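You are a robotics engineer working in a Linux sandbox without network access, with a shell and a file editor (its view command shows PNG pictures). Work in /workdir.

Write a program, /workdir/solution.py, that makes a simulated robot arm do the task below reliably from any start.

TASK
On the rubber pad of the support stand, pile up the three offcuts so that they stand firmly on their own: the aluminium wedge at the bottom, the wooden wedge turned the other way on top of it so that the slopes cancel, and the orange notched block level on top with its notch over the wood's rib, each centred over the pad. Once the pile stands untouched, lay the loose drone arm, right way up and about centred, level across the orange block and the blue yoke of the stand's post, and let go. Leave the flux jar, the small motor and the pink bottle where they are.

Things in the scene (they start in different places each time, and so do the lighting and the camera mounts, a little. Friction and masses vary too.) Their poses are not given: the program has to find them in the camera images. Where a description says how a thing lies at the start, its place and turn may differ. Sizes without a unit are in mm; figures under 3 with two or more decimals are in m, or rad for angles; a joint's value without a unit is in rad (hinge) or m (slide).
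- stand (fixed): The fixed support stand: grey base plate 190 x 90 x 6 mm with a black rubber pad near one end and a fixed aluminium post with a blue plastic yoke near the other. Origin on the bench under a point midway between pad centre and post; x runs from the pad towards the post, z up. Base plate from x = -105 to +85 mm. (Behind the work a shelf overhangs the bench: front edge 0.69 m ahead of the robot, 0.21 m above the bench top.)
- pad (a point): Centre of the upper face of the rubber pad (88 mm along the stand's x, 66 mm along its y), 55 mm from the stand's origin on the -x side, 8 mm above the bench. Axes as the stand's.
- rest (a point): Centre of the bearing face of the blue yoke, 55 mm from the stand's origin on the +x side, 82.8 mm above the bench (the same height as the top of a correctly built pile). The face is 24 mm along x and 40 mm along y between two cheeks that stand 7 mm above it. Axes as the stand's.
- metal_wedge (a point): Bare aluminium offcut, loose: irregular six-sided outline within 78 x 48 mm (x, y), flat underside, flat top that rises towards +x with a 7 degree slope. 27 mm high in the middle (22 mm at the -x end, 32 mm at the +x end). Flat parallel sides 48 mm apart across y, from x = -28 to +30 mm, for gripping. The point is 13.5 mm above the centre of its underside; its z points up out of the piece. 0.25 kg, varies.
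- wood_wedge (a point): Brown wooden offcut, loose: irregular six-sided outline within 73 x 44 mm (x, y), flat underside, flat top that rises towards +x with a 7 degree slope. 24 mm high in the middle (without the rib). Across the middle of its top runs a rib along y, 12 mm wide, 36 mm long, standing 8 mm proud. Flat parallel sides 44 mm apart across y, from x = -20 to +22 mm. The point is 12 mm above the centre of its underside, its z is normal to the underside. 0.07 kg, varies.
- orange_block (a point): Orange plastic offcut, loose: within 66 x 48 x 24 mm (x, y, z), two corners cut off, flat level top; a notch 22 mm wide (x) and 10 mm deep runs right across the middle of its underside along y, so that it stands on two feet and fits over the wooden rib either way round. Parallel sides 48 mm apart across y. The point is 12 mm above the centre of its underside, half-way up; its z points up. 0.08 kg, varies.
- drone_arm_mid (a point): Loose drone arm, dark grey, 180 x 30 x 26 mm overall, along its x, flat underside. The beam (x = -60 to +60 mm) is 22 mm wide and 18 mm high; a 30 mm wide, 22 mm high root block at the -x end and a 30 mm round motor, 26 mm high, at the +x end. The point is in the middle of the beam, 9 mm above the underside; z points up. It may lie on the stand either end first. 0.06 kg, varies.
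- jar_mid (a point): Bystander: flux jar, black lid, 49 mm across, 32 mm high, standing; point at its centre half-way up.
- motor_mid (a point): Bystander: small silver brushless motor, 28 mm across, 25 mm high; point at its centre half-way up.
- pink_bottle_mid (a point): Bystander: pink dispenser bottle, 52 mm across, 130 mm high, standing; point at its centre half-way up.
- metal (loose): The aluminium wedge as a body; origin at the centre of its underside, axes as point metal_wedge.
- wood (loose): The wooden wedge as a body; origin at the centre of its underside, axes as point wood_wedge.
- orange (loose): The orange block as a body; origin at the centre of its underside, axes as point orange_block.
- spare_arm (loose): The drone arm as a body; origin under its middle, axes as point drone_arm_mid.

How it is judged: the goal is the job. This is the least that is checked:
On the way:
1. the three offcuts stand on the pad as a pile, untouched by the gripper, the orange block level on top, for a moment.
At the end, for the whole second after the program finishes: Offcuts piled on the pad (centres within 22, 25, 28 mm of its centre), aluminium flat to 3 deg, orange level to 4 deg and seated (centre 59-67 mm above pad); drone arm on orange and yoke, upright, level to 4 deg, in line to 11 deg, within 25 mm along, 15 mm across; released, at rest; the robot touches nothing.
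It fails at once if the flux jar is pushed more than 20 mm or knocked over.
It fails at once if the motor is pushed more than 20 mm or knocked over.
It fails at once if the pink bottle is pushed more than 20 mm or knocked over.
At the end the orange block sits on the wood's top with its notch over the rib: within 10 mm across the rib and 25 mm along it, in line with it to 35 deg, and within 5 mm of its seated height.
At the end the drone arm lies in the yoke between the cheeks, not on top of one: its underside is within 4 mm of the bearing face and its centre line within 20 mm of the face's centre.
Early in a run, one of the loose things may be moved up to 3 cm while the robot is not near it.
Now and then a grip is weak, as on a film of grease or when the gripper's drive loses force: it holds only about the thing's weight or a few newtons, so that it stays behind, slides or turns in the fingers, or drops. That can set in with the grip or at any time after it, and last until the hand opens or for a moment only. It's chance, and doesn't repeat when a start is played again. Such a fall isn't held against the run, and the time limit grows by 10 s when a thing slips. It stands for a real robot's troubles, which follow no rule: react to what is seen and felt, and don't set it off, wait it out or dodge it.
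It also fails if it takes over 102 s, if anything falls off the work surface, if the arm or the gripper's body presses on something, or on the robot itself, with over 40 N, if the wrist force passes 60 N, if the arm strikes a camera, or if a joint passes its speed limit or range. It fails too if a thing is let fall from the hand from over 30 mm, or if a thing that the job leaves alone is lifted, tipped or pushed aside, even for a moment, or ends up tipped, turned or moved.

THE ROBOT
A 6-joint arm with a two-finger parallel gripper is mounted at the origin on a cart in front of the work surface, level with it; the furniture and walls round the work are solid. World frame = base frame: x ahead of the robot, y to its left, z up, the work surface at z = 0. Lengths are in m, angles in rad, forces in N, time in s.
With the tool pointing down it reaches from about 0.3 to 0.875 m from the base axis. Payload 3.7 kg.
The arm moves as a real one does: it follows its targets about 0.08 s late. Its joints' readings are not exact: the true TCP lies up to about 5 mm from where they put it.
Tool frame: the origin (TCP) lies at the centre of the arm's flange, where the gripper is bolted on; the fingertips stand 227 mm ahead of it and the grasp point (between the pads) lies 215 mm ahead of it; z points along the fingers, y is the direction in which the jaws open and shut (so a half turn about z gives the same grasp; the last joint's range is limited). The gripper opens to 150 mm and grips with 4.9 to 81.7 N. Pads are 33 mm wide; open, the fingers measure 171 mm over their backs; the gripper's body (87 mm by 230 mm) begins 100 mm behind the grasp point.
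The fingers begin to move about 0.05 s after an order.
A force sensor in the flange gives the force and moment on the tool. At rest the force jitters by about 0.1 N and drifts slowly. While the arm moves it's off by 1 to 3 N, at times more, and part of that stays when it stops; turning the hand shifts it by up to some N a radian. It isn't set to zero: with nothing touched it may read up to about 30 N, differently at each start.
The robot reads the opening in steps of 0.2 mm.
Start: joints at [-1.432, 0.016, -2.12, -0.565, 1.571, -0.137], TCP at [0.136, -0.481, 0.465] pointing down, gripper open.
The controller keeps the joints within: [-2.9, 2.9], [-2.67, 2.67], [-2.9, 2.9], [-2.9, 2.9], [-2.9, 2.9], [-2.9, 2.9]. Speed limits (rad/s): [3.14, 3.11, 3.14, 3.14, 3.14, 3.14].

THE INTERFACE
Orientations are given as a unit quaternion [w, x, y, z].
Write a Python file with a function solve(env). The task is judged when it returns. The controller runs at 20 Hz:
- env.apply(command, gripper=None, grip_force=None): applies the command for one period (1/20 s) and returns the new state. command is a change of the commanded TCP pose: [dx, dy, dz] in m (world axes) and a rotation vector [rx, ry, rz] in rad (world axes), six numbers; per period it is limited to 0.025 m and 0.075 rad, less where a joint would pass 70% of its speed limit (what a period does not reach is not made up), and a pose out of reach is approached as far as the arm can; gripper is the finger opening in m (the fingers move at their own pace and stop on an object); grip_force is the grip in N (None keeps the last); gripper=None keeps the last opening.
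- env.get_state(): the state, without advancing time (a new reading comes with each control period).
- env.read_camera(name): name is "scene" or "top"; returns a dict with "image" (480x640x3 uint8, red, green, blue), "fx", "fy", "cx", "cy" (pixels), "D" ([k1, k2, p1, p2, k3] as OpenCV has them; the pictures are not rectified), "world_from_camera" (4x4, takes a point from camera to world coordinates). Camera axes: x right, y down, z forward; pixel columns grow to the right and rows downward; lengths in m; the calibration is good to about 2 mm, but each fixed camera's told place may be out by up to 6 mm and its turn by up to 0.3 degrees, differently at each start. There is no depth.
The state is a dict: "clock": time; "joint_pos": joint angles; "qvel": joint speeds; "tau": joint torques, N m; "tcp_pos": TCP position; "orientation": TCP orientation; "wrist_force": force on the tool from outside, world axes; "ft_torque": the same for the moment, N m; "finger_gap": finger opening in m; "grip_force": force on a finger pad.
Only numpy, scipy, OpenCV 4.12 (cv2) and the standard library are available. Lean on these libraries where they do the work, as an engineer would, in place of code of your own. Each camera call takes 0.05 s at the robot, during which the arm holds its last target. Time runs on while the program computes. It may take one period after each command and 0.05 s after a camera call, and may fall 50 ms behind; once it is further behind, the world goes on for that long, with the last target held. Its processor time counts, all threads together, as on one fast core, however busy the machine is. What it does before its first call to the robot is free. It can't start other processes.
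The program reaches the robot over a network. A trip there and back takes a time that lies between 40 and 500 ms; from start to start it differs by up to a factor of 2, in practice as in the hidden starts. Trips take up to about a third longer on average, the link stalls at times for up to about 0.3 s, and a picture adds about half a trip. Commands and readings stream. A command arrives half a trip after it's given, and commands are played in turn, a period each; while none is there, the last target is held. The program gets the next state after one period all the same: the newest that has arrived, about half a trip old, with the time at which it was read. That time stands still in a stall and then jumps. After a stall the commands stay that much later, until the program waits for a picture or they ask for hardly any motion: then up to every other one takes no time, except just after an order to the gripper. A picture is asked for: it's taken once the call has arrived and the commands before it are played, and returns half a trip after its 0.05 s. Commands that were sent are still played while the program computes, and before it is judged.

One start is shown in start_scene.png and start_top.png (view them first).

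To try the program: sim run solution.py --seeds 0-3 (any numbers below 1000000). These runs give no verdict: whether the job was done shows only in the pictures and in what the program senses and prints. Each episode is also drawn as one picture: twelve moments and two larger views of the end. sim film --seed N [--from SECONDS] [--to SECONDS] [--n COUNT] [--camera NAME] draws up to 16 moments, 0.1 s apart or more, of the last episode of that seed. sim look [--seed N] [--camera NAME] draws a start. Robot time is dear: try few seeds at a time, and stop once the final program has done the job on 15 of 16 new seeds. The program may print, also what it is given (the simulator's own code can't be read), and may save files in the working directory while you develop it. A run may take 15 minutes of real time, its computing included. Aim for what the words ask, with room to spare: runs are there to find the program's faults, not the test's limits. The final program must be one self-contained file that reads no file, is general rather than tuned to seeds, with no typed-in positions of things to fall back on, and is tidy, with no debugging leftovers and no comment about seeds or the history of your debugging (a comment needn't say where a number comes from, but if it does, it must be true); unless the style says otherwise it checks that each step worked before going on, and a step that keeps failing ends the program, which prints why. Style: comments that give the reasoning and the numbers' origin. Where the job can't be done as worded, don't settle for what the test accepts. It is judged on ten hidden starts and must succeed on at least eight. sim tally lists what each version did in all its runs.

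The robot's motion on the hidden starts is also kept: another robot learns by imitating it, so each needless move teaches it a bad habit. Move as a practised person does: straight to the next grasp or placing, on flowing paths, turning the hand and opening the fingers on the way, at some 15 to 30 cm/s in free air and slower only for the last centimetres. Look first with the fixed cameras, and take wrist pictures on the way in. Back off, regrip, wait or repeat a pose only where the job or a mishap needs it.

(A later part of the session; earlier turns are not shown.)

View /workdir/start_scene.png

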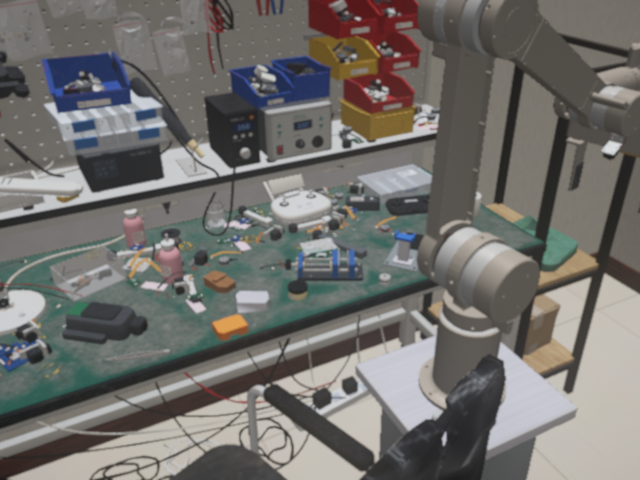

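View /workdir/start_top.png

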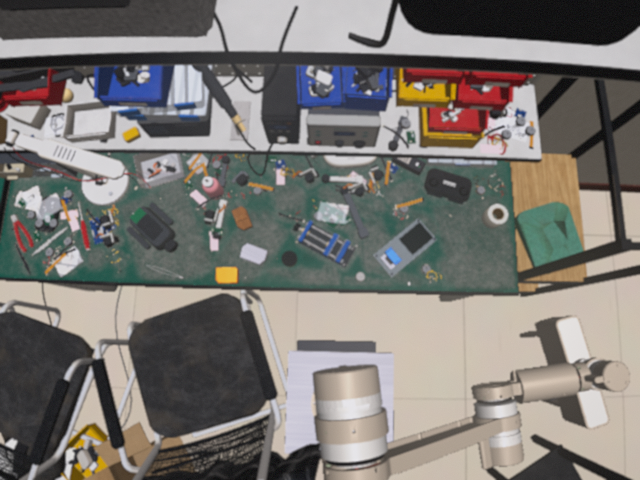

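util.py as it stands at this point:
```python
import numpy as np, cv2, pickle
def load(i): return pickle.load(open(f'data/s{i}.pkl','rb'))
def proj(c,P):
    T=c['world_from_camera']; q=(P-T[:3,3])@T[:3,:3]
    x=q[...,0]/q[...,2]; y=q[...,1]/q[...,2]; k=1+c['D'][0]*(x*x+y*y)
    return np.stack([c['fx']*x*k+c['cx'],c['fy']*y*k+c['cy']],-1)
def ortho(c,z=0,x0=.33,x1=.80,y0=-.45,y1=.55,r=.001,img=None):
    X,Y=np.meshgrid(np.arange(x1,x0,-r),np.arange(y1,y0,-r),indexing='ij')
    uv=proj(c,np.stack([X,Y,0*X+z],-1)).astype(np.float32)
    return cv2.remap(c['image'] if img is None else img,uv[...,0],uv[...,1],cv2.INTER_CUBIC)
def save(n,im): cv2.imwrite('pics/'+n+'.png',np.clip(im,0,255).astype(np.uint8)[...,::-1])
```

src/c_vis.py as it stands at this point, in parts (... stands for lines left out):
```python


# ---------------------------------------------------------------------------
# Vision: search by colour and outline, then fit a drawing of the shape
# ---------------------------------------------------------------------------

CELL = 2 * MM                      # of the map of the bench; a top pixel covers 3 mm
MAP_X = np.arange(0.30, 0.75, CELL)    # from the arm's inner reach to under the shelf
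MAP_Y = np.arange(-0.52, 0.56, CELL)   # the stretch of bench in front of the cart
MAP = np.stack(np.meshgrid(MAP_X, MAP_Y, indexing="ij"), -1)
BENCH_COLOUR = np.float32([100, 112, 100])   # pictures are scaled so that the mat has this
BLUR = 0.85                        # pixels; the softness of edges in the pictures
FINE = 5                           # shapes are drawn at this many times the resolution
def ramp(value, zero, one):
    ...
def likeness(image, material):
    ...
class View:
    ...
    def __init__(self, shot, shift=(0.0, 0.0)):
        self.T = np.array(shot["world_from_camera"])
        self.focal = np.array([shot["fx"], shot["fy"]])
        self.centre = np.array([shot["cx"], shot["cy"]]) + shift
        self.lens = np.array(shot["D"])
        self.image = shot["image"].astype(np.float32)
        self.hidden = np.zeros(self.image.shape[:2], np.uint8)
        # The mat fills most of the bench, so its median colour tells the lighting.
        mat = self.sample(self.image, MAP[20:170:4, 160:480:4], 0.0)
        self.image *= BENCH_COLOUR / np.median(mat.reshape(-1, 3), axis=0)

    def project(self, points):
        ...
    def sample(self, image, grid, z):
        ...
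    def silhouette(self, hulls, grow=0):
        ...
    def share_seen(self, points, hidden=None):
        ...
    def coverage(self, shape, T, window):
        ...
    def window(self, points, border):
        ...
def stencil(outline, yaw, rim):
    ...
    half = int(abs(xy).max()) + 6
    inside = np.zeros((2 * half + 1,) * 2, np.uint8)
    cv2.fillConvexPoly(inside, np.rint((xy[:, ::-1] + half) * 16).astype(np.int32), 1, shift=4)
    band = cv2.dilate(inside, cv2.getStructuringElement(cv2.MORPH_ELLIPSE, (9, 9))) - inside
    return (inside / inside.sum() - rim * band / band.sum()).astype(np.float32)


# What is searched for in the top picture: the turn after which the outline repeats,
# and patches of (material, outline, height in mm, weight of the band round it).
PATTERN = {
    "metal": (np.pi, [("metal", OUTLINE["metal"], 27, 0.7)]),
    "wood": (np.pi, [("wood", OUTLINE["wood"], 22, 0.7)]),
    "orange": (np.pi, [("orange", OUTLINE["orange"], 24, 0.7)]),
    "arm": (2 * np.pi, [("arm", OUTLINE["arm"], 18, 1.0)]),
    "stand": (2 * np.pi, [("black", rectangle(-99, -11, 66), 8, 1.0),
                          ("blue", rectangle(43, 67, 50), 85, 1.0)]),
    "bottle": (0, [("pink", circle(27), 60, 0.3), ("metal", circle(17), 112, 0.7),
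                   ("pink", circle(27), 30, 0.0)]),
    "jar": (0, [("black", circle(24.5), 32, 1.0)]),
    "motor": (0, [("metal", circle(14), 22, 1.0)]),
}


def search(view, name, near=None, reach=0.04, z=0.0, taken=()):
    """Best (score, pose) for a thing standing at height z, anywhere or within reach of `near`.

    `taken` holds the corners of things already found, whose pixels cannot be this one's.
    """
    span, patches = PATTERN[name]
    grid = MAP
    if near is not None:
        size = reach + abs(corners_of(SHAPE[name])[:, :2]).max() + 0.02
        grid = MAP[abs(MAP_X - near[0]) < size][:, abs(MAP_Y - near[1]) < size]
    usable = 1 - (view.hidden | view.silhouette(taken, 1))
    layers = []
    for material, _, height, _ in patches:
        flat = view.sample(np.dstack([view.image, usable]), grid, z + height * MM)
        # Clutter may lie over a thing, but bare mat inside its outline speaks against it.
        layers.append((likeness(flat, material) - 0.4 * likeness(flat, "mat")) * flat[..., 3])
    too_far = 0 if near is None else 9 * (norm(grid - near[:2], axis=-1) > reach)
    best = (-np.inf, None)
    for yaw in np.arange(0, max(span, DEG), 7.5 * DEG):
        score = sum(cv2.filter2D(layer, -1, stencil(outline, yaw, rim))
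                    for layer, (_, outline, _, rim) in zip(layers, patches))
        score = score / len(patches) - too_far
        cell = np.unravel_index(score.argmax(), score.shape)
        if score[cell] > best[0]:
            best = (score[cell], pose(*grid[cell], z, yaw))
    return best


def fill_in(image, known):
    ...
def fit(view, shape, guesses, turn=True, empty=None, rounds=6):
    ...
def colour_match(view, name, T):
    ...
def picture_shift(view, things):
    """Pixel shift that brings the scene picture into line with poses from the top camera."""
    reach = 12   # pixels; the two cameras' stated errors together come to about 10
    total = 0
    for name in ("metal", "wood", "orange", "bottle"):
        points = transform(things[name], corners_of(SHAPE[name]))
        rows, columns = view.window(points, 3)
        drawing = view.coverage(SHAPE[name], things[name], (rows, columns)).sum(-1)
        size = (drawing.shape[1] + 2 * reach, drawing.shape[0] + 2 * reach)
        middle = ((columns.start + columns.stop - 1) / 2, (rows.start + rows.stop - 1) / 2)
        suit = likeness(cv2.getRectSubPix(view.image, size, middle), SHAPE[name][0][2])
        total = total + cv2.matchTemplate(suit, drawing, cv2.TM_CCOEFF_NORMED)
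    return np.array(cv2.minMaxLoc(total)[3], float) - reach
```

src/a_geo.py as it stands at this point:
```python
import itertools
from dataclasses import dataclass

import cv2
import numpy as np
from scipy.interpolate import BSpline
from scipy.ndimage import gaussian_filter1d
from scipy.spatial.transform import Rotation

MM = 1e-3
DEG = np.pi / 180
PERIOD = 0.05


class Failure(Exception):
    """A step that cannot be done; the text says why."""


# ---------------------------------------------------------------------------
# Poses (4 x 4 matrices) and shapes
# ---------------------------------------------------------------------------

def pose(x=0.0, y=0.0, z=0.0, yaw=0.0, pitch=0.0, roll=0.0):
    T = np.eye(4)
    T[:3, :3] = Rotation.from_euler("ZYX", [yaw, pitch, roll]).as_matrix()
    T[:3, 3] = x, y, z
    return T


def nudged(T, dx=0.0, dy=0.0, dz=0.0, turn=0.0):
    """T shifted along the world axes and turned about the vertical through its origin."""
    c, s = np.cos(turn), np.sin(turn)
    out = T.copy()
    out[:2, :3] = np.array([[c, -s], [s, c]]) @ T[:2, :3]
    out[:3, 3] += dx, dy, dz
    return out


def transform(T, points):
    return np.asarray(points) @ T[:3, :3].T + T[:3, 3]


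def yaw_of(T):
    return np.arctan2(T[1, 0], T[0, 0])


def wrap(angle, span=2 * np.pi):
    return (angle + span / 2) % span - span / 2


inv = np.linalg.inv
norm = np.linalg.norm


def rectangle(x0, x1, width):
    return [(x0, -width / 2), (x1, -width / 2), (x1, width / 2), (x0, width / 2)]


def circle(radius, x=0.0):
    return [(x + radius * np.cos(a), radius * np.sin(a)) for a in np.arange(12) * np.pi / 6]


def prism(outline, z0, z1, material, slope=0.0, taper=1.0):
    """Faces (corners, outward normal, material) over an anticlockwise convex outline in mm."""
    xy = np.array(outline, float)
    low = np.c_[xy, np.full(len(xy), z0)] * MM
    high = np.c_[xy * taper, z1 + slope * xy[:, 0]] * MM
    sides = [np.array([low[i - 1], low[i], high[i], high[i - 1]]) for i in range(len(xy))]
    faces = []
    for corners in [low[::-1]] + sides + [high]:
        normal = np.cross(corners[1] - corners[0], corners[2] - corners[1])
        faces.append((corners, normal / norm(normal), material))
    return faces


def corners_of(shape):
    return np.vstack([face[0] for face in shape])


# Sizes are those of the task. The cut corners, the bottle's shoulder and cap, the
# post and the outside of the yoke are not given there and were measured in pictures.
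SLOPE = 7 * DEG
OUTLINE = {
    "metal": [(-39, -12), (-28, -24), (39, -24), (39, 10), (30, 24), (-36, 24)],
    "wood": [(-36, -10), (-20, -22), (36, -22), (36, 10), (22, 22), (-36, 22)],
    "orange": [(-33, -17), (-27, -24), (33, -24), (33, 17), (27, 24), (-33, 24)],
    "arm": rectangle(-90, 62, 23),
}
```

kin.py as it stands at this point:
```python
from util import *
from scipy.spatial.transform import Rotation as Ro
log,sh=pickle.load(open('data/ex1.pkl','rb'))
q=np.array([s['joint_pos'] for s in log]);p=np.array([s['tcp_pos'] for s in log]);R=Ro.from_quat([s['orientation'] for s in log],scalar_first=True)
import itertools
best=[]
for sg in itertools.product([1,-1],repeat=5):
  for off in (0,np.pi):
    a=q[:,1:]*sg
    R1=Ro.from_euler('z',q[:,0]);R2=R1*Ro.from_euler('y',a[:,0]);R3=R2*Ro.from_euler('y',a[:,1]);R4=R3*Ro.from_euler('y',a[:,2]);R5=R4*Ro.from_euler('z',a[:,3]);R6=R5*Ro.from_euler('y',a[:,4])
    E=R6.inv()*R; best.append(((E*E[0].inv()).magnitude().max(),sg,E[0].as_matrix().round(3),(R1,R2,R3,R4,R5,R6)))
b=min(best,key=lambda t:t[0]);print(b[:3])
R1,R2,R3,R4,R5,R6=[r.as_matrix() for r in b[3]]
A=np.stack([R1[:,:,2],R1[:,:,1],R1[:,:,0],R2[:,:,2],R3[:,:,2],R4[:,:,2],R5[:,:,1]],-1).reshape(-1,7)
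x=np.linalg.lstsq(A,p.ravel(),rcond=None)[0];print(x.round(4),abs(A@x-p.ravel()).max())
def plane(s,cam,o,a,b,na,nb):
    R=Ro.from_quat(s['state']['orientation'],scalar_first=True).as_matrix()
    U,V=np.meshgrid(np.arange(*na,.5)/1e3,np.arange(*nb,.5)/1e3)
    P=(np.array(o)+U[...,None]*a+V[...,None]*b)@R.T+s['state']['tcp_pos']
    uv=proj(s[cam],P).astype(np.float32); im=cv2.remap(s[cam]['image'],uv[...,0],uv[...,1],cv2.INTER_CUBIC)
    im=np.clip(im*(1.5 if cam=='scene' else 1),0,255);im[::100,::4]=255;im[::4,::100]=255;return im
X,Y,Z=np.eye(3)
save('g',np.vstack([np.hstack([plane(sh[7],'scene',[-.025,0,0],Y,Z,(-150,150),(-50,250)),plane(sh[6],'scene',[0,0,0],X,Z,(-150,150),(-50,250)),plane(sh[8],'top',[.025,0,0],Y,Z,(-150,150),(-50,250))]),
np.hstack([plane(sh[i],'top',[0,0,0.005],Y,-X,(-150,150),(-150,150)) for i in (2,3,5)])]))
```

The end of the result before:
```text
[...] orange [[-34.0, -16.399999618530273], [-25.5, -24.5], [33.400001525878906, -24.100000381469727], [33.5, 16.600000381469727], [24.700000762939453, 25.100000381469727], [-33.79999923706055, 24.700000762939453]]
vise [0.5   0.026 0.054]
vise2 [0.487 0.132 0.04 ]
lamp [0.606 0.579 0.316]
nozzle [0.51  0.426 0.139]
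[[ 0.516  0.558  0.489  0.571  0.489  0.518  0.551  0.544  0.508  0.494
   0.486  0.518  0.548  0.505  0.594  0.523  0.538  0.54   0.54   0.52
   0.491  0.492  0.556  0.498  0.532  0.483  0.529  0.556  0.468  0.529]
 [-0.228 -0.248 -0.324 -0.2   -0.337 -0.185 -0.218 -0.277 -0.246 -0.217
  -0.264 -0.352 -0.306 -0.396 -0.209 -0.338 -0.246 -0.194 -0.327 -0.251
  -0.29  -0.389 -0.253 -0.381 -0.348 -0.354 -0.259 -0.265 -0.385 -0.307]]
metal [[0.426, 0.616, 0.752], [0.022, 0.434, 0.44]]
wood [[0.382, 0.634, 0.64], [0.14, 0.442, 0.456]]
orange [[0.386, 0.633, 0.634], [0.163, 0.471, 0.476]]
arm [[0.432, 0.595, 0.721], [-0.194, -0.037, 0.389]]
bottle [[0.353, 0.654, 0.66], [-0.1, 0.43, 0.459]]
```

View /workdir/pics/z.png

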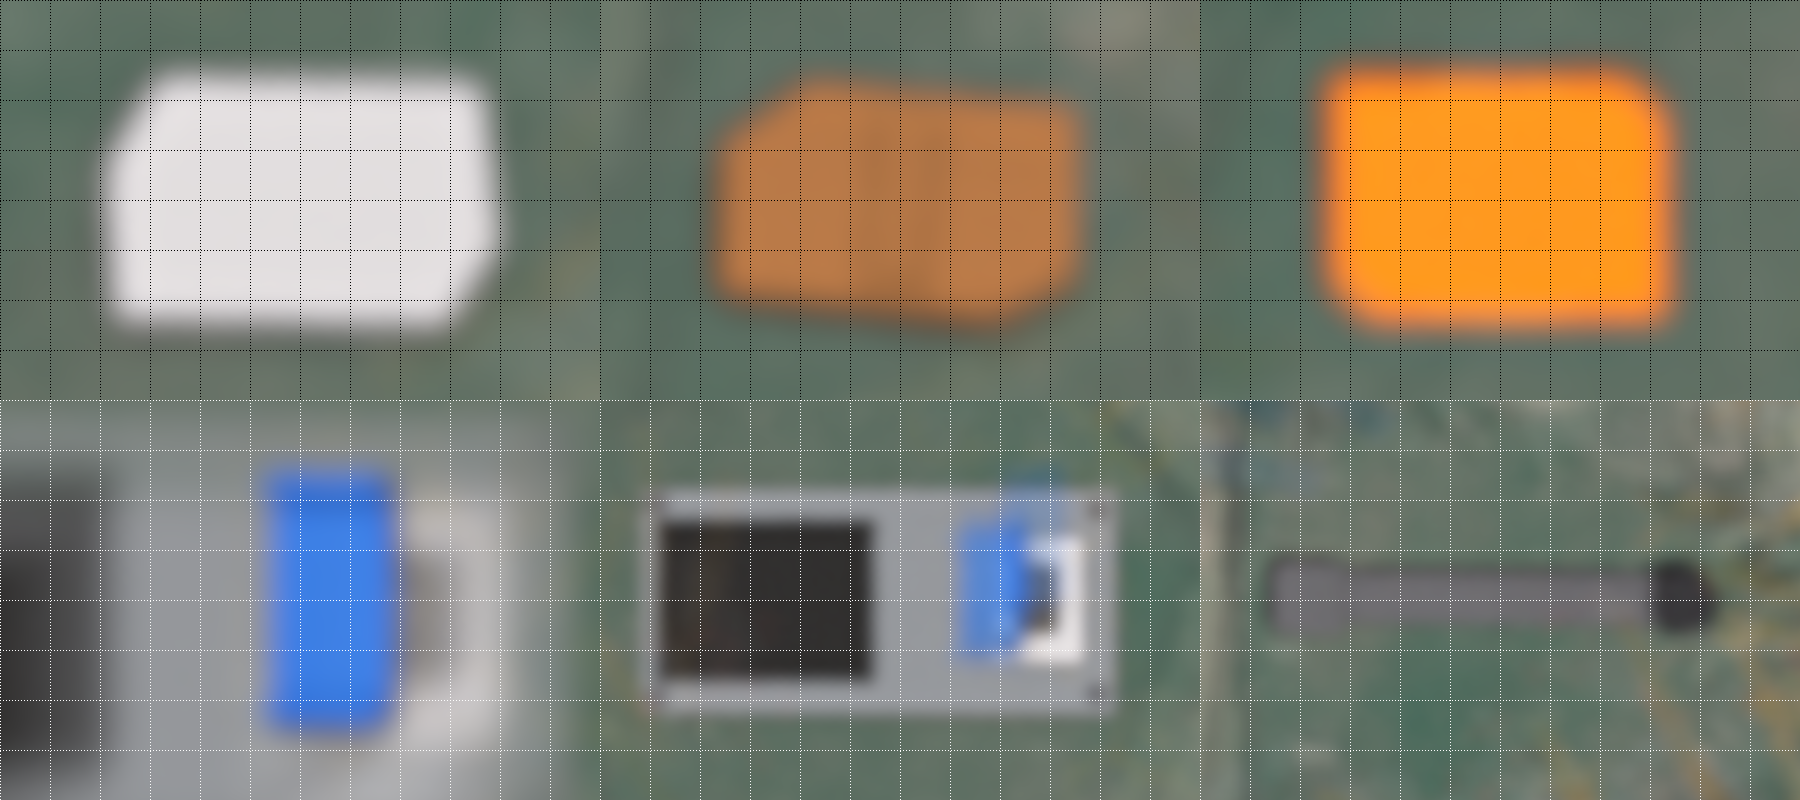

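```bash
cd /workdir; export OMP_NUM_THREADS=1 OPENBLAS_NUM_THREADS=1; python3 - <<'E'
import re
s=open('src/a_geo.py').read()
s=re.sub(r'"metal": \[.*','"metal": [(-39, 6), (-36, -24), (30, -24), (39, -7), (35, 24), (-28, 24)],',s)
s=re.sub(r'"wood": \[.*','"wood": [(-37, 9), (-35, -22), (22, -22), (36, -11), (34, 22), (-20, 22)],',s)
s=re.sub(r'"orange": \[.*','"orange": [(-33, -16), (-25, -24), (33, -24), (33, 16), (25, 24), (-33, 24)],',s)
open('src/a_geo.py','w').write(s)
s=open('src/c_vis.py').read()
s=s.replace('''    for name in ("metal", "wood", "orange", "bottle"):''','''    for name in OFFCUTS:''').replace('''        drawing = view.coverage(SHAPE[name], things[name], (rows, columns)).sum(-1)
''','''        # Only the tops show their colour well; the sides are in shade.
        lit = np.float32([1.0 if normal[2] > 0.5 else 0.3 for _, normal, _ in SHAPE[name]])
        drawing = view.coverage(SHAPE[name], things[name], (rows, columns)) @ lit
''')
s=s.replace('''    too_far = 0 if near is None else 9 * (norm(grid - near[:2], axis=-1) > reach)
''','''    # The hand cannot get at anything whose middle is at the shelf's edge or beyond.
    too_far = grid[..., 0] > SHELF_X - 0.015
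    if near is not None:
        too_far |= norm(grid - near[:2], axis=-1) > reach
''').replace("- too_far\n","- 9 * too_far\n")
open('src/c_vis.py','w').write(s)
open('src/b_shape.py','a').write('''OFFCUTS = ("metal", "wood", "orange")
PIECES = OFFCUTS + ("arm",)
BYSTANDERS = ("bottle", "jar", "motor")
SHELF_X = 0.69
''')
E
python3 t1.py; python3 t2.py | head -3
```

View /workdir/pics/z.png

```text
0 0.86 1.07 0.71 1.14 1.07 0.82 0.71 1.23 [3. 3.]  metal top 69/+29 sc 83/+110 y  33 [ 2. -1.] wood top 40/+15 sc 60/+58 y-107 [ 0. -1.] 2.0s
1 0.89 1.08 0.71 1.10 1.18 0.91 1.16 1.06 [1. 0.]  metal top 40/+9 sc 26/+52 y  -5 [ 4. -1.] wood top 68/+6 sc 140/+82 y  16 [ 4. -2.] 1.9s
2 0.86 1.10 0.74 1.13 1.16 0.92 1.17 1.21 [-1.  5.]  metal top 51/+19 sc 73/+130 y -81 [ 6. -3.] wood top 46/+15 sc 83/+71 y -79 [ 3. -2.] 1.9s
3 0.81 1.12 0.70 1.14 1.18 0.56 1.17 0.90 [-3.  0.]  metal top 40/+35 sc 95/+146 y  54 [ 2. -1.] wood top 42/+12 sc 89/+92 y  19 [ 2. -1.] 2.2s
4 0.87 1.10 0.73 1.15 1.19 0.85 1.17 0.85 [0. 0.]  metal top 39/+12 sc 16/+124 y -57 [-0. -1.] wood top 66/+9 sc 64/+104 y  -8 [-2. -1.] 1.9s
5 0.82 1.10 0.79 1.13 1.19 0.82 1.18 1.15 [-1.  0.]  metal top 45/+21 sc 38/+156 y -71 [-0.  1.] wood top 36/+4 sc 67/+80 y -38 [2. 1.] 1.9s
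6 0.87 1.10 0.70 0.61 1.18 0.86 1.12 1.11 [-5. -1.]  metal top 17/+12 sc 35/+175 y -23 [ 4. -3.] wood top 179/-2 sc 169/+25 y  55 [ 6. -3.] 1.9s
7 0.91 1.08 0.70 1.14 1.14 0.97 1.17 0.99 [1. 2.]  metal top 55/+27 sc 78/+193 y  23 [ 3. -1.] wood top 30/-1 sc 31/+69 y  13 [3. 0.] 1.9s
8 0.92 1.10 0.63 1.14 1.18 0.95 1.07 1.18 [ 1. -2.]  metal top 47/+22 sc 36/+149 y -24 [1. 1.] wood top 35/+12 sc 54/+75 y -49 [2. 1.] 1.9s
9 0.90 1.05 0.77 1.11 1.18 0.88 0.96 1.21 [1. 3.]  metal top 32/+19 sc 117/+115 y  83 [ 5. -1.] wood top 46/+9 sc 54/+85 y -72 [ 5. -0.] 1.9s
10 0.88 1.07 0.64 1.08 1.14 0.91 1.04 1.12 [1. 0.]  metal top 34/+34 sc 54/+130 y  60 [5. 0.] wood top 46/+5 sc 36/+76 y -37 [4. 1.] 1.9s
11 0.87 1.04 0.67 1.13 1.02 0.76 1.08 1.20 [-1.  0.]  metal top 107/+7 sc 148/+112 y -59 [-2.  1.] wood top 31/+3 sc 63/+80 y  -7 [-1.  0.] 1.9s
12 0.86 1.03 0.66 0.80 1.13 0.94 1.19 0.75 [2. 0.]  metal top 43/+18 sc 42/+171 y -52 [ 2. -2.] wood top 174/+8 sc 171/+52 y -11 [ 1. -2.] 2.0s
13 0.95 1.07 0.79 1.06 1.17 0.86 0.99 1.07 [4. 1.]  metal top 23/+13 sc 33/+168 y -72 [1. 0.] wood top 62/-1 sc 78/+52 y  49 [ 2. -1.] 2.0s
14 0.81 1.12 0.68 1.09 1.12 0.87 0.77 1.21 [ 0. -1.]  metal top 52/+25 sc 94/+109 y  37 [-1.  1.] wood top 42/+11 sc 57/+52 y -70 [ 2. -0.] 2.0s
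15 0.90 1.08 0.65 1.11 0.98 0.88 1.08 0.93 [3. 3.]  metal top 81/+13 sc 131/+150 y  -9 [ 5. -3.] wood top 29/+6 sc 90/+85 y  67 [ 4. -3.] 2.0s
16 0.87 1.09 0.67 1.09 1.18 0.95 1.15 1.13 [-4.  3.]  metal top 29/+20 sc 111/+139 y  78 [ 1. -1.] wood top 44/-0 sc 98/+112 y  25 [ 2. -1.] 2.0s
17 0.82 1.05 0.57 1.06 1.15 0.85 0.99 1.14 [-3.  0.]  metal top 41/+22 sc 78/+168 y  19 [ 5. -3.] wood top 20/+0 sc 66/+77 y  18 [ 7. -4.] 2.0s
18 0.86 1.08 0.70 1.12 0.96 0.91 1.14 1.00 [4. 1.]  metal top 68/+18 sc 99/+178 y  25 [ 4. -0.] wood top 34/+0 sc 18/+34 y  58 [ 4. -0.] 2.0s
19 0.99 1.08 0.72 1.03 1.18 0.99 1.13 1.12 [2. 2.]  metal top 31/+10 sc 74/+203 y   8 [-2. -0.] wood top 83/+4 sc 121/+91 y -11 [-3.  0.] 2.0s
20 0.59 1.09 0.58 1.03 1.16 0.83 1.14 0.78 [ 0. -2.]  metal top 33/+15 sc 85/+130 y  92 [-0.  0.] wood top 100/+8 sc 133/+46 y -33 [2. 0.] 2.0s
21 0.86 1.09 0.76 1.05 0.90 0.77 1.00 1.09 [4. 0.]  metal top 117/+16 sc 228/+71 y -71 [ 3. -1.] wood top 58/+6 sc 73/+66 y  44 [ 4. -0.] 2.0s
22 0.90 1.11 0.79 1.12 1.19 0.86 1.12 1.19 [-1.  4.]  metal top 40/+34 sc 97/+126 y  47 [ 2. -1.] wood top 26/+10 sc 48/+77 y -66 [ 2. -0.] 2.0s
23 0.86 1.06 0.78 1.15 0.88 0.81 1.13 1.17 [-1.  2.]  metal top 89/+12 sc 131/+145 y -43 [ 3. -0.] wood top 42/+7 sc 50/+99 y  -4 [ 1. -1.] 2.0s
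24 0.90 1.06 0.70 1.12 1.15 0.94 1.02 1.06 [ 0. -1.]  metal top 41/+18 sc 33/+146 y -75 [ 2. -1.] wood top 50/+5 sc 74/+67 y -16 [ 3. -2.] 2.0s
25 0.90 1.09 0.71 1.07 1.13 0.68 0.91 0.99 [1. 2.]  metal top 47/+15 sc 95/+123 y  47 [ 6. -4.] wood top 30/+1 sc 60/+66 y  79 [ 6. -3.] 1.9s
26 1.04 1.02 0.75 1.10 1.05 0.96 1.08 0.89 [-2.  2.]  metal top 44/+17 sc 61/+122 y -42 [ 3. -1.] wood top 25/+4 sc 51/+64 y -13 [ 5. -2.] 1.9s
27 0.85 1.05 0.82 0.93 1.16 0.96 1.15 1.16 [-1.  0.]  metal top 32/+12 sc 29/+166 y -42 [-3.  2.] wood top 120/+5 sc 265/+22 y -51 [-3.  3.] 1.9s
28 0.92 1.09 0.63 1.12 0.96 0.96 1.09 1.17 [1. 4.]  metal top 80/+16 sc 213/+90 y  94 [ 2. -0.] wood top 39/+11 sc 71/+77 y  56 [ 1. -0.] 1.9s
29 0.88 1.07 0.77 1.13 0.93 0.92 1.17 1.19 [ 1. -3.]  metal top 165/+3 sc 282/+56 y -19 [ 5. -2.] wood top 41/+6 sc 60/+120 y  16 [ 3. -2.] 1.9s
metal [[-38.70000076293945, 6.199999809265137], [-36.5, -23.700000762939453], [28.899999618530273, -23.799999237060547], [38.70000076293945, -7.900000095367432], [34.70000076293945, 23.600000381469727], [-28.700000762939453, 23.600000381469727]]
wood [[-36.20000076293945, 7.900000095367432], [-34.099998474121094, -21.399999618530273], [21.600000381469727, -20.799999237060547], [35.70000076293945, -11.800000190734863], [33.0, 21.5], [-20.799999237060547, 21.200000762939453]]
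orange [[-34.0, -16.299999237060547], [-25.5, -24.399999618530273], [33.20000076293945, -24.200000762939453], [33.599998474121094, 16.299999237060547], [24.899999618530273, 25.0], [-33.70000076293945, 24.799999237060547]]
```

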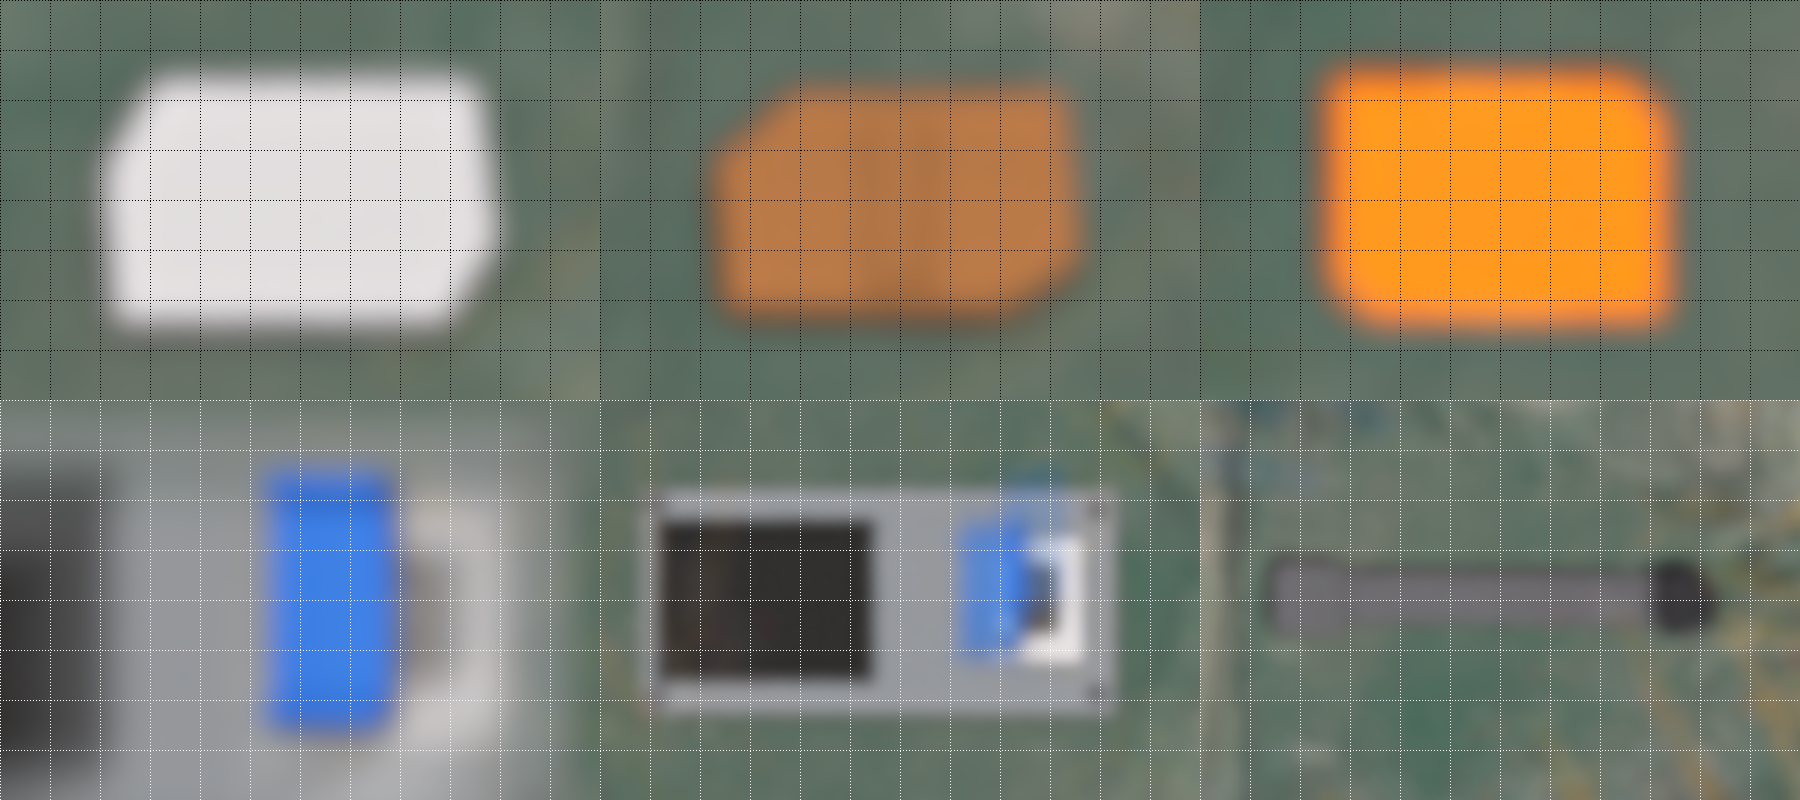

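```bash
cd /workdir; export OMP_NUM_THREADS=1 OPENBLAS_NUM_THREADS=1; python3 - <<'E'
import re
s=open('src/a_geo.py').read()
s=re.sub(r'"metal": \[.*','"metal": [(-39, 6), (-36.5, -24), (30, -24), (39, -8), (35, 24), (-28, 24)],',s)
s=re.sub(r'"wood": \[.*','"wood": [(-36.5, 8), (-34.5, -22), (22, -22), (36, -12), (33.5, 22), (-20, 22)],',s)
s=s.replace('    "arm": rectangle(-90, 62, 23),\n','')
open('src/a_geo.py','w').write(s)
s=open('src/c_vis.py').read()
a=s.index('# What is searched');b=s.index('def search')
s=s[:a]+'''# What is searched for in the top picture: the turn after which the outline repeats, and
# patches of (material, outline, height in mm, weight of the band round it, share of the score).
PATTERN = {
    "metal": (np.pi, [("metal", OUTLINE["metal"], 27, 0.7, 1.0)]),
    "wood": (np.pi, [("wood", OUTLINE["wood"], 22, 0.7, 1.0)]),
    "orange": (np.pi, [("orange", OUTLINE["orange"], 24, 0.7, 1.0)]),
    "arm": (2 * np.pi, [("arm", rectangle(-90, 60, 22), 18, 0.8, 0.85),
                        ("black", circle(14, 75), 26, 0.3, 0.15)]),
    "stand": (2 * np.pi, [("black", rectangle(-99, -11, 66), 8, 1.0, 0.5),
                          ("blue", rectangle(43, 67, 50), 85, 1.0, 0.5)]),
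    "bottle": (0, [("pink", circle(27), 45, 0.2, 0.65), ("metal", circle(17), 112, 0.7, 0.35)]),
    "jar": (0, [("black", circle(24.5), 32, 1.0, 1.0)]),
    "motor": (0, [("metal", circle(14), 22, 1.0, 1.0)]),
}


'''+s[b:]
s=s.replace("for material, _, height, _ in","for material, _, height, _, _ in").replace("sum(cv2.filter2D(layer, -1, stencil(outline, yaw, rim))","sum(cv2.filter2D(layer, -1, share * stencil(outline, yaw, rim))").replace("(_, outline, _, rim) in zip(layers, patches))\n        score = score / len(patches) - 9 * too_far","(_, outline, _, rim, share) in zip(layers, patches))\n        score[too_far] = -1")
s=s.replace("CELL = 2 * MM                      # of the map of the bench; a top pixel covers 3 mm","CELL = 3 * MM                      # of the map of the bench: about one top pixel").replace("MAP[20:170:4, 160:480:4]","MAP[15:115:3, 100:320:3]").replace("(9, 9)","(7, 7)")
open('src/c_vis.py','w').write(s)
E
cat > src/d_kin.py <<'E'


# ---------------------------------------------------------------------------
# The robot's build, and how its frame lies in the top camera's
# ---------------------------------------------------------------------------

# Link lengths, fitted to logged joint angles and flange poses.
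SHOULDER_Z, SIDE_OFFSET, UPPER_ARM, FOREARM, WRIST_LINK, FLANGE = (
    0.2746, 0.0682, 0.4156, 0.3268, 0.2126, 0.0499)
JOINT_RANGE = np.array([2.9, 2.67, 2.9, 2.9, 2.9, 2.9]) - 0.1
ELBOW_FOLD = 2.72    # rad; folded further, the wrist comes close to the upper arm
GRASP_DEPTH = 0.215  # A "hand pose" has the tool's axes and its origin at the grasp point.


def flange_of(hand):
    return hand[..., :3, 3] - GRASP_DEPTH * hand[..., :3, 2]


def arm_posture(hands):
    """Joint angles (n, 6), axes (n, 6, 3) and points on the axes (n, 6, 3), elbow up."""
    tool_y, tool_z = hands[:, :3, 1], hands[:, :3, 2]
    wrist = flange_of(hands) - FLANGE * tool_z
    q1 = np.arctan2(wrist[:, 1], wrist[:, 0]) - np.arcsin(SIDE_OFFSET / norm(wrist[:, :2], axis=1))
    ahead = np.stack([np.cos(q1), np.sin(q1), 0 * q1], 1)
    up = np.broadcast_to([0.0, 0.0, 1.0], ahead.shape)
    left = np.cross(up, ahead)
    link = np.cross(tool_z, left)   # the wrist link lies in the arm's plane, square to the tool
    link /= norm(link, axis=1, keepdims=True)
    knuckle = wrist - WRIST_LINK * link
    r, h = (knuckle * ahead).sum(1), knuckle[:, 2] - SHOULDER_Z
    cosine = (r * r + h * h - UPPER_ARM ** 2 - FOREARM ** 2) / (2 * UPPER_ARM * FOREARM)
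    fold = np.arccos(np.clip(cosine, -1, 1))
    q2 = np.arctan2(r, h) - np.arctan2(FOREARM * np.sin(fold), UPPER_ARM + FOREARM * np.cos(fold))
    q4 = np.arctan2((link * ahead).sum(1), link[:, 2]) - q2 - fold
    q5 = np.arccos(-(tool_z * left).sum(1))
    q6 = np.arctan2(-(link * tool_y).sum(1), (link * hands[:, :3, 0]).sum(1))
    shoulder = SHOULDER_Z * up
    elbow = shoulder + UPPER_ARM * (np.sin(q2)[:, None] * ahead + np.cos(q2)[:, None] * up)
    return (np.stack([q1, q2, -fold, q4, q5, q6], 1),
            np.stack([up, left, left, left, link, tool_z], 1),
            np.stack([shoulder, shoulder, elbow, knuckle, wrist, wrist], 1))


def hand_boxes(gap):
    """The hand as boxes (lowest corner, highest corner) about the grasp point.

    In pictures the body is 54 mm thick; the rest of its stated 87 mm is a small bracket.
    """
    half = gap / 2 / MM
    return np.array([
        [(-27, -115, -215), (27, 115, -100)],          # body
        [(-60, -18, -150), (-27, 18, -100)],           # bracket
        [(-35, -35, -320), (35, 35, -215)],            # last joint
        [(-17, half, -100), (17, half + 10.5, 12)],    # fingers
        [(-17, -half - 10.5, -100), (17, -half, 12)],
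    ]) * MM


def box_corners(box):
    return np.array(list(itertools.product(*np.transpose(box))))


BALL = np.array([d for d in itertools.product((-1, 0, 1), repeat=3) if any(d)], float)
BALL /= norm(BALL, axis=1, keepdims=True)


def arm_hulls(hand):
    """Rough convex bodies round the links (sizes from pictures), to tell what they hide."""
    _, axes, points = (a[0] for a in arm_posture(hand[None]))
    left, (_, shoulder, elbow, knuckle, wrist, _) = axes[1], points
    links = [
        (np.zeros(3), shoulder, 0.085),
        (shoulder - 0.07 * left, shoulder + 0.08 * left, 0.09),
        (shoulder + 0.10 * left, elbow + 0.10 * left, 0.06),
        (elbow - 0.02 * left, elbow + 0.11 * left, 0.085),
        (elbow, knuckle + 0.02 * left, 0.04),
        (knuckle - 0.03 * left, knuckle + 0.07 * left, 0.055),
        (knuckle + 0.0 * left, wrist, 0.038),
        (wrist - 0.04 * axes[5], wrist + 0.03 * axes[5], 0.04),
    ]
    return [np.vstack([a + radius * BALL, b + radius * BALL]) for a, b, radius in links]


def robot_hulls(hand, gap):
    return arm_hulls(hand) + [transform(hand, box_corners(box)) for box in hand_boxes(gap)]


# The gripper's body, drawn with its white back (at the flange) upwards.
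HAND_BACK = prism([(-25, -108), (-20, -113), (20, -113), (25, -108),
                   (25, 108), (20, 113), (-20, 113), (-25, 108)], -100, 0, "metal")
BACK_IN_HAND = pose(z=-GRASP_DEPTH + 3 * MM, roll=np.pi)


class HandEye:
    """Kalman filter on the top camera's errors (place, turn) and the six joints' offsets.

    Together they can put the fingers over 15 mm from where the camera saw a thing,
    while the notch clears the rib by only 5 mm a side.
    """

    def __init__(self, view):
        self.eye = view.T[:3, 3]
        self.errors = np.zeros(12)
        # Spreads that go with the stated bounds of 6 mm, 0.3 degrees and 5 mm at the TCP.
        self.spread = np.diag(np.repeat([3.5 * MM, 0.17 * DEG, 0.17 * DEG], [3, 3, 6]) ** 2)

    def effect(self, hand, point, on_bench):
        """2 x 12 matrix: how the errors shift the xy at which the camera sees a point."""
        _, axes, pivots = (a[0] for a in arm_posture(hand[None]))
        by_joints = np.cross(axes, point - pivots)
        if on_bench:   # the bench, not the arm, sets such a point's height
            by_joints[:, 2] = 0
        ray = point - self.eye
        shifts = np.vstack([np.eye(3), np.cross(np.eye(3), ray), by_joints])
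        return (shifts[:, :2] - np.outer(shifts[:, 2], ray[:2] / ray[2])).T

    def learn(self, effect, measured, noise):
        surprise = measured - effect @ self.errors
        weight = inv(effect @ self.spread @ effect.T + noise ** 2 * np.eye(2))
        DBG("learn", (measured / MM).round(1), (surprise / MM).round(1), round(surprise @ weight @ surprise, 1))
        if surprise @ weight @ surprise < 16:   # beyond 4 sigma it is a bad fit or a slip
            gain = self.spread @ effect.T @ weight
            self.errors += gain @ surprise
            self.spread -= gain @ effect @ self.spread

    def watch_hand(self, view, hand):
        """Learn from where the white back of the gripper shows in a top picture."""
        told = hand @ BACK_IN_HAND
        effect = self.effect(hand, told[:3, 3], False)
        seen = nudged(told, *(effect @ self.errors))
        hidden = view.hidden
        for _ in range(1 if self.errors.any() else 3):   # the first guess may be far out
            shift = (seen - told)[:3, 3]
            view.hidden = view.silhouette(arm_hulls(nudged(hand, *shift)), 2)
            seen = fit(view, HAND_BACK, [seen], turn=False, rounds=4)[0][0]
        view.hidden = hidden
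        self.learn(effect, (seen - told)[:2, 3], 0.7 * MM)

    def offset(self, position):
        """Camera frame minus robot frame, for a thing on the bench or the stand."""
        return self.effect(pose(*position, roll=np.pi), position, True) @ self.errors

    def to_robot(self, T):
        return nudged(T, *-self.offset(T[:3, 3]))

    def to_camera(self, T):
        return nudged(T, *self.offset(T[:3, 3]))
E
python3 - <<'E'
s=open('/workdir/src/d_kin.py').read()
s=s.replace('''        (elbow, knuckle + 0.02 * left, 0.04),
        (knuckle - 0.03 * left, knuckle + 0.07 * left, 0.055),
        (knuckle + 0.0 * left, wrist, 0.038),''','''        (elbow, knuckle - 0.05 * left, 0.04),
        (knuckle - 0.10 * left, knuckle, 0.055),
        (knuckle, wrist, 0.038),''')
open('/workdir/src/d_kin.py','w').write(s)
E
cat > t3.py <<'E'
exec(''.join(open('src/'+f).read() for f in ('a_geo.py','b_shape.py','c_vis.py','d_kin.py')))
from util import load,save,pickle
DBG=print
log,sh=pickle.load(open('data/ex1.pkl','rb'))
def H(s):
    T=np.eye(4);T[:3,:3]=Rotation.from_quat(s['orientation'],scalar_first=True).as_matrix();T[:3,3]=s['tcp_pos'];return T@pose(z=GRASP_DEPTH)
print(abs(arm_posture(np.array([H(s) for s in log]))[0]-[s['joint_pos'] for s in log]).max(0))
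d=load(0);v=View(d['top'][0]);he=HandEye(v);he.watch_hand(v,H(d['state']));o=[]
for s in sh:
    v=View(s['top']);he.watch_hand(v,H(s['state']));print('   ',(he.offset(np.array([.5,.25,.02]))*1e3).round(1),(he.offset(np.array([.5,-.25,.02]))*1e3).round(1))
print(he.errors[:3]*1e3,he.errors[3:]/DEG)
for c in ('top','scene'):
  r=[]
  for i in (1,4,8):
    v=View(sh[i][c],(3,3) if c=='scene' else (0,0));m=v.silhouette(robot_hulls(he.to_camera(H(sh[i]['state'])),.15),2);v.image[m>0,0]+=70;r.append(v.image)
  o.append(np.hstack(r))
r=[]
DBG=lambda *a:0
for s in range(30):
    d=load(s);v=View(d['top'][0]);he=HandEye(v);h=H(d['state']);he.watch_hand(v,h);T=h@BACK_IN_HAND;T=nudged(T,*he.effect(h,T[:3,3],False)@he.errors)
    X,Y=np.meshgrid(np.arange(-64,64),np.arange(-140,140));im=cv2.remap(v.image,v.project(transform(T,np.dstack([X,Y,0*X])*MM)).astype(np.float32),None,2)
    cv2.rectangle(im,(64-27,140-115),(64+27,140+115),(255,0,0));r.append(im)
save('z',np.vstack(o+[np.hstack(r[:15]),np.hstack(r[15:])]))
E
python3 t3.py
```

View /workdir/pics/z.png

```text
[7.38407608e-05 1.40642527e-04 2.97770775e-04 3.10246609e-04
 2.71914088e-05 8.37992305e-05]
learn [ 0.8 -3.5] [ 0.8 -3.5] 0.4
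learn [ 3.1 -3.6] [ 1.9 -0.8] 1.5
    [ 5.3 -2.2] [ 3.8 -3.9]
learn [ 4.4 -4. ] [ 1.  -0.3] 0.7
    [ 6.7 -1.8] [ 4.9 -4.1]
learn [ 4.3 -3.3] [0.3 0.6] 0.6
    [ 6.7 -1.2] [ 5.  -3.8]
learn [ 5.7 -1.2] [0.8 1.2] 2.0
    [ 7.2 -0.1] [ 5.3 -3.3]
learn [ 7.6 -0.1] [ 1.6 -0.1] 2.2
    [7.9 0. ] [ 5.2 -3.2]
learn [ 7.4 -0.4] [ 0.5 -0.4] 0.4
    [ 8.  -0.1] [ 5.1 -3.2]
learn [6.2 1.9] [0.4 0.3] 0.2
    [ 7.8 -0.2] [ 4.9 -3.2]
learn [6.7 1.5] [ 0.7 -0.2] 0.7
    [ 7.8 -0.3] [ 4.7 -3.2]
learn [4.1 1.9] [-2.1  0.3] 6.5
    [ 8.1 -0. ] [ 5.2 -3.4]
learn [ 5.7 -2.8] [ 0.1 -2.7] 12.1
    [8.2 0.6] [ 5.1 -2.8]
learn [ 8.8 -0.9] [ 2.6 -0.4] 10.4
    [8.2 0.9] [ 5.1 -2.6]
learn [ 1.8 -4.2] [-0.7 -0.4] 1.0
    [8.2 0.9] [ 5.  -2.7]
[ 2.49240582 -3.36118043  3.6663521 ] [ 2.08393663e-01 -5.27258957e-02 -1.25973647e-01 -1.64533495e-01
  8.82239701e-02 -1.42380209e-01 -3.35344116e-01 -1.46765171e-02
 -1.56636721e-16]
```

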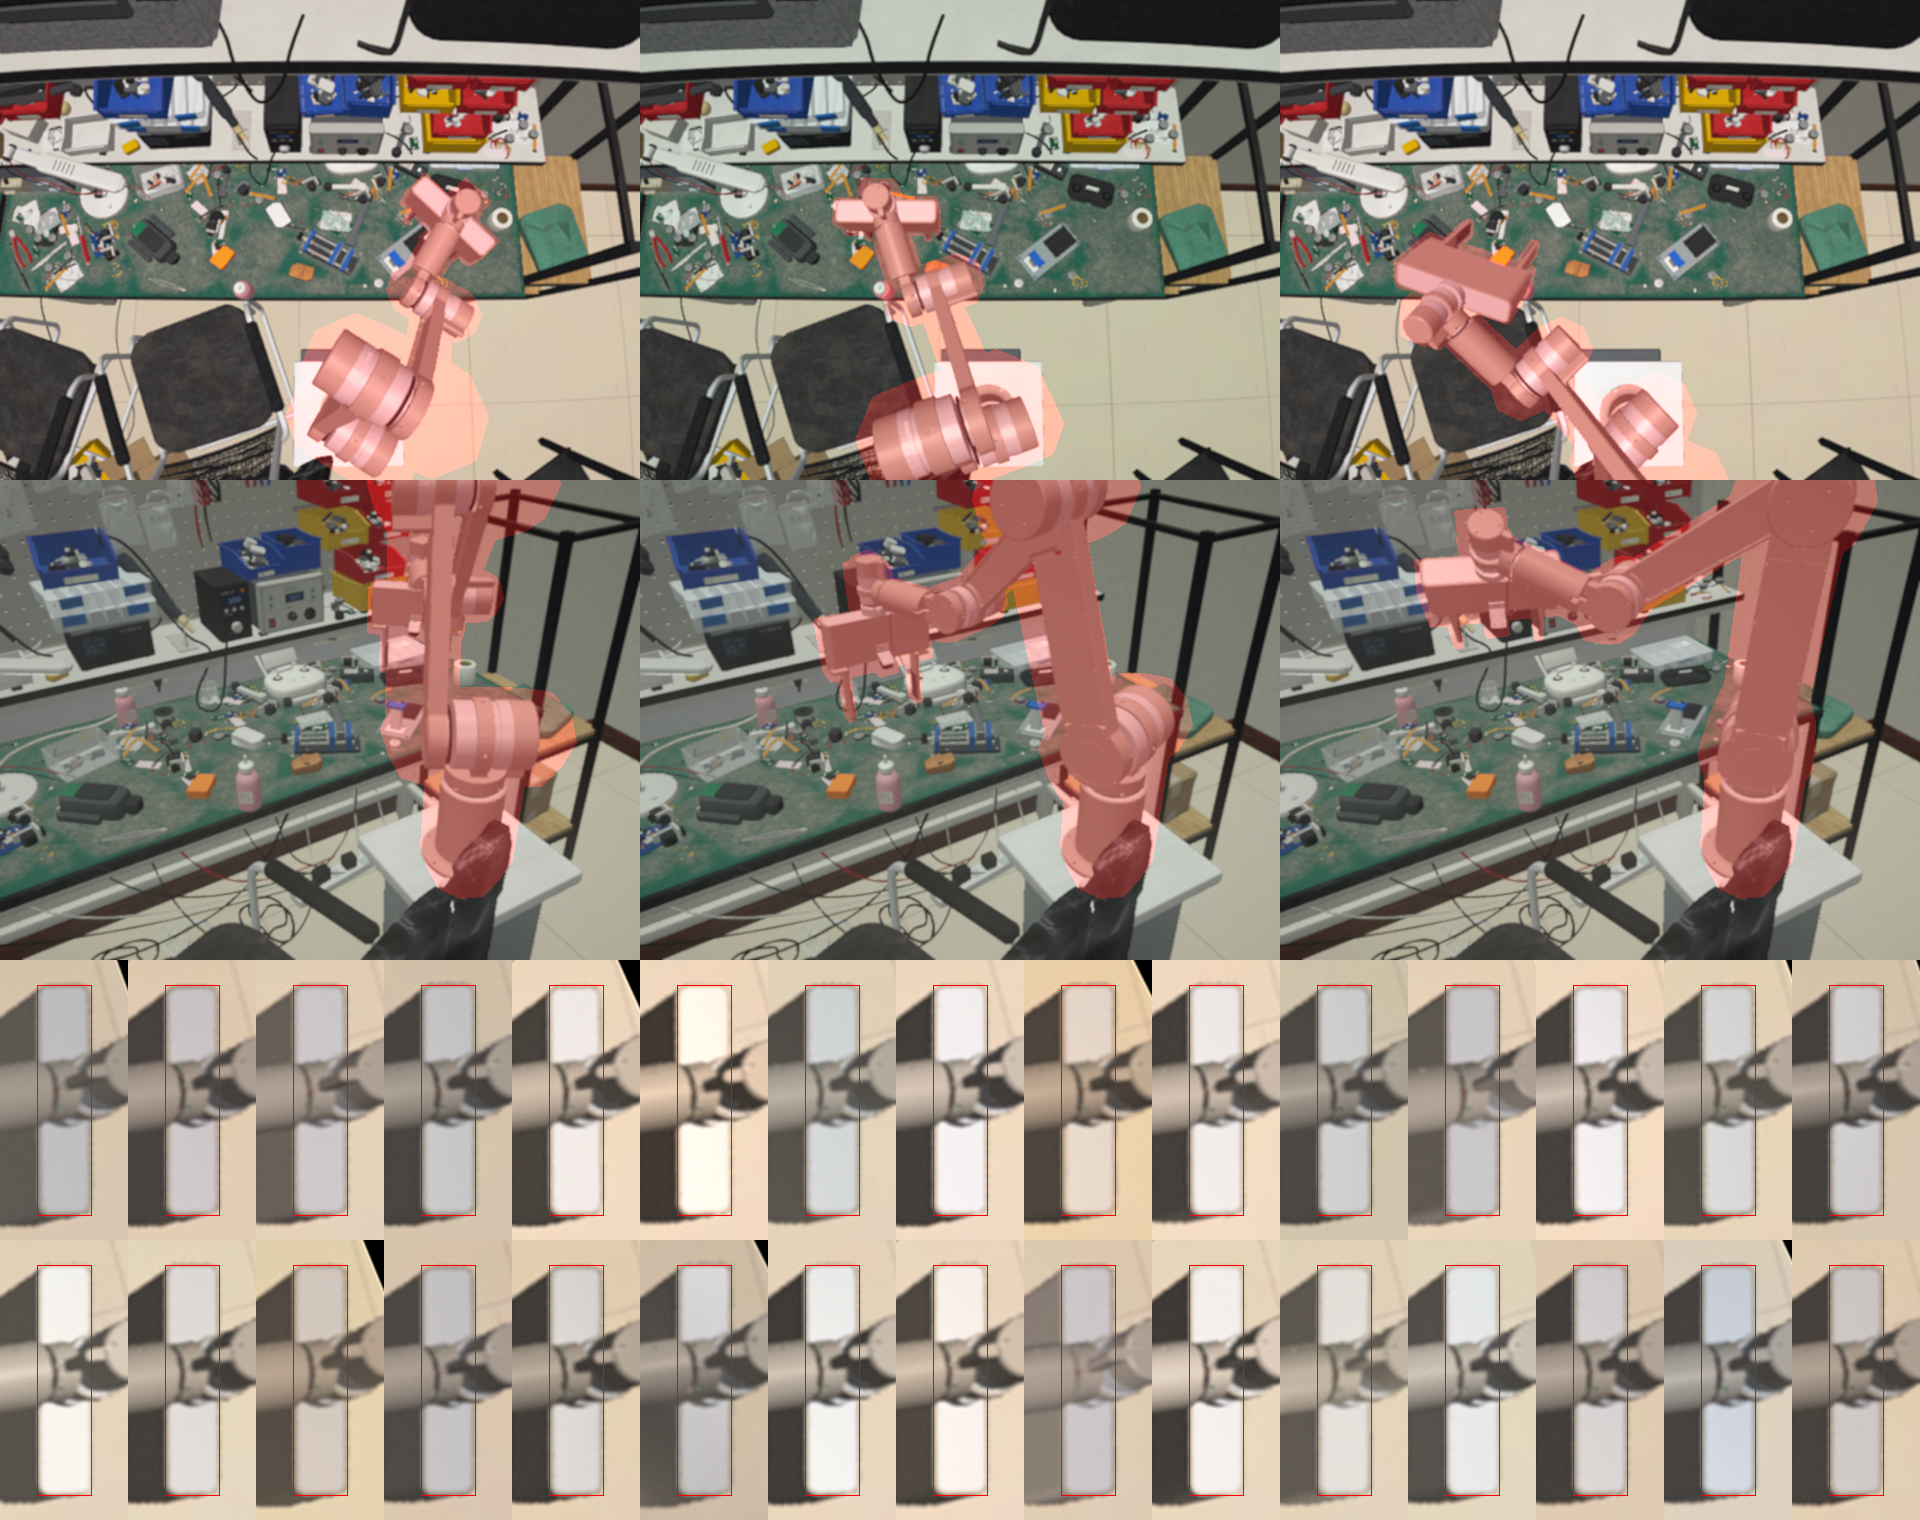

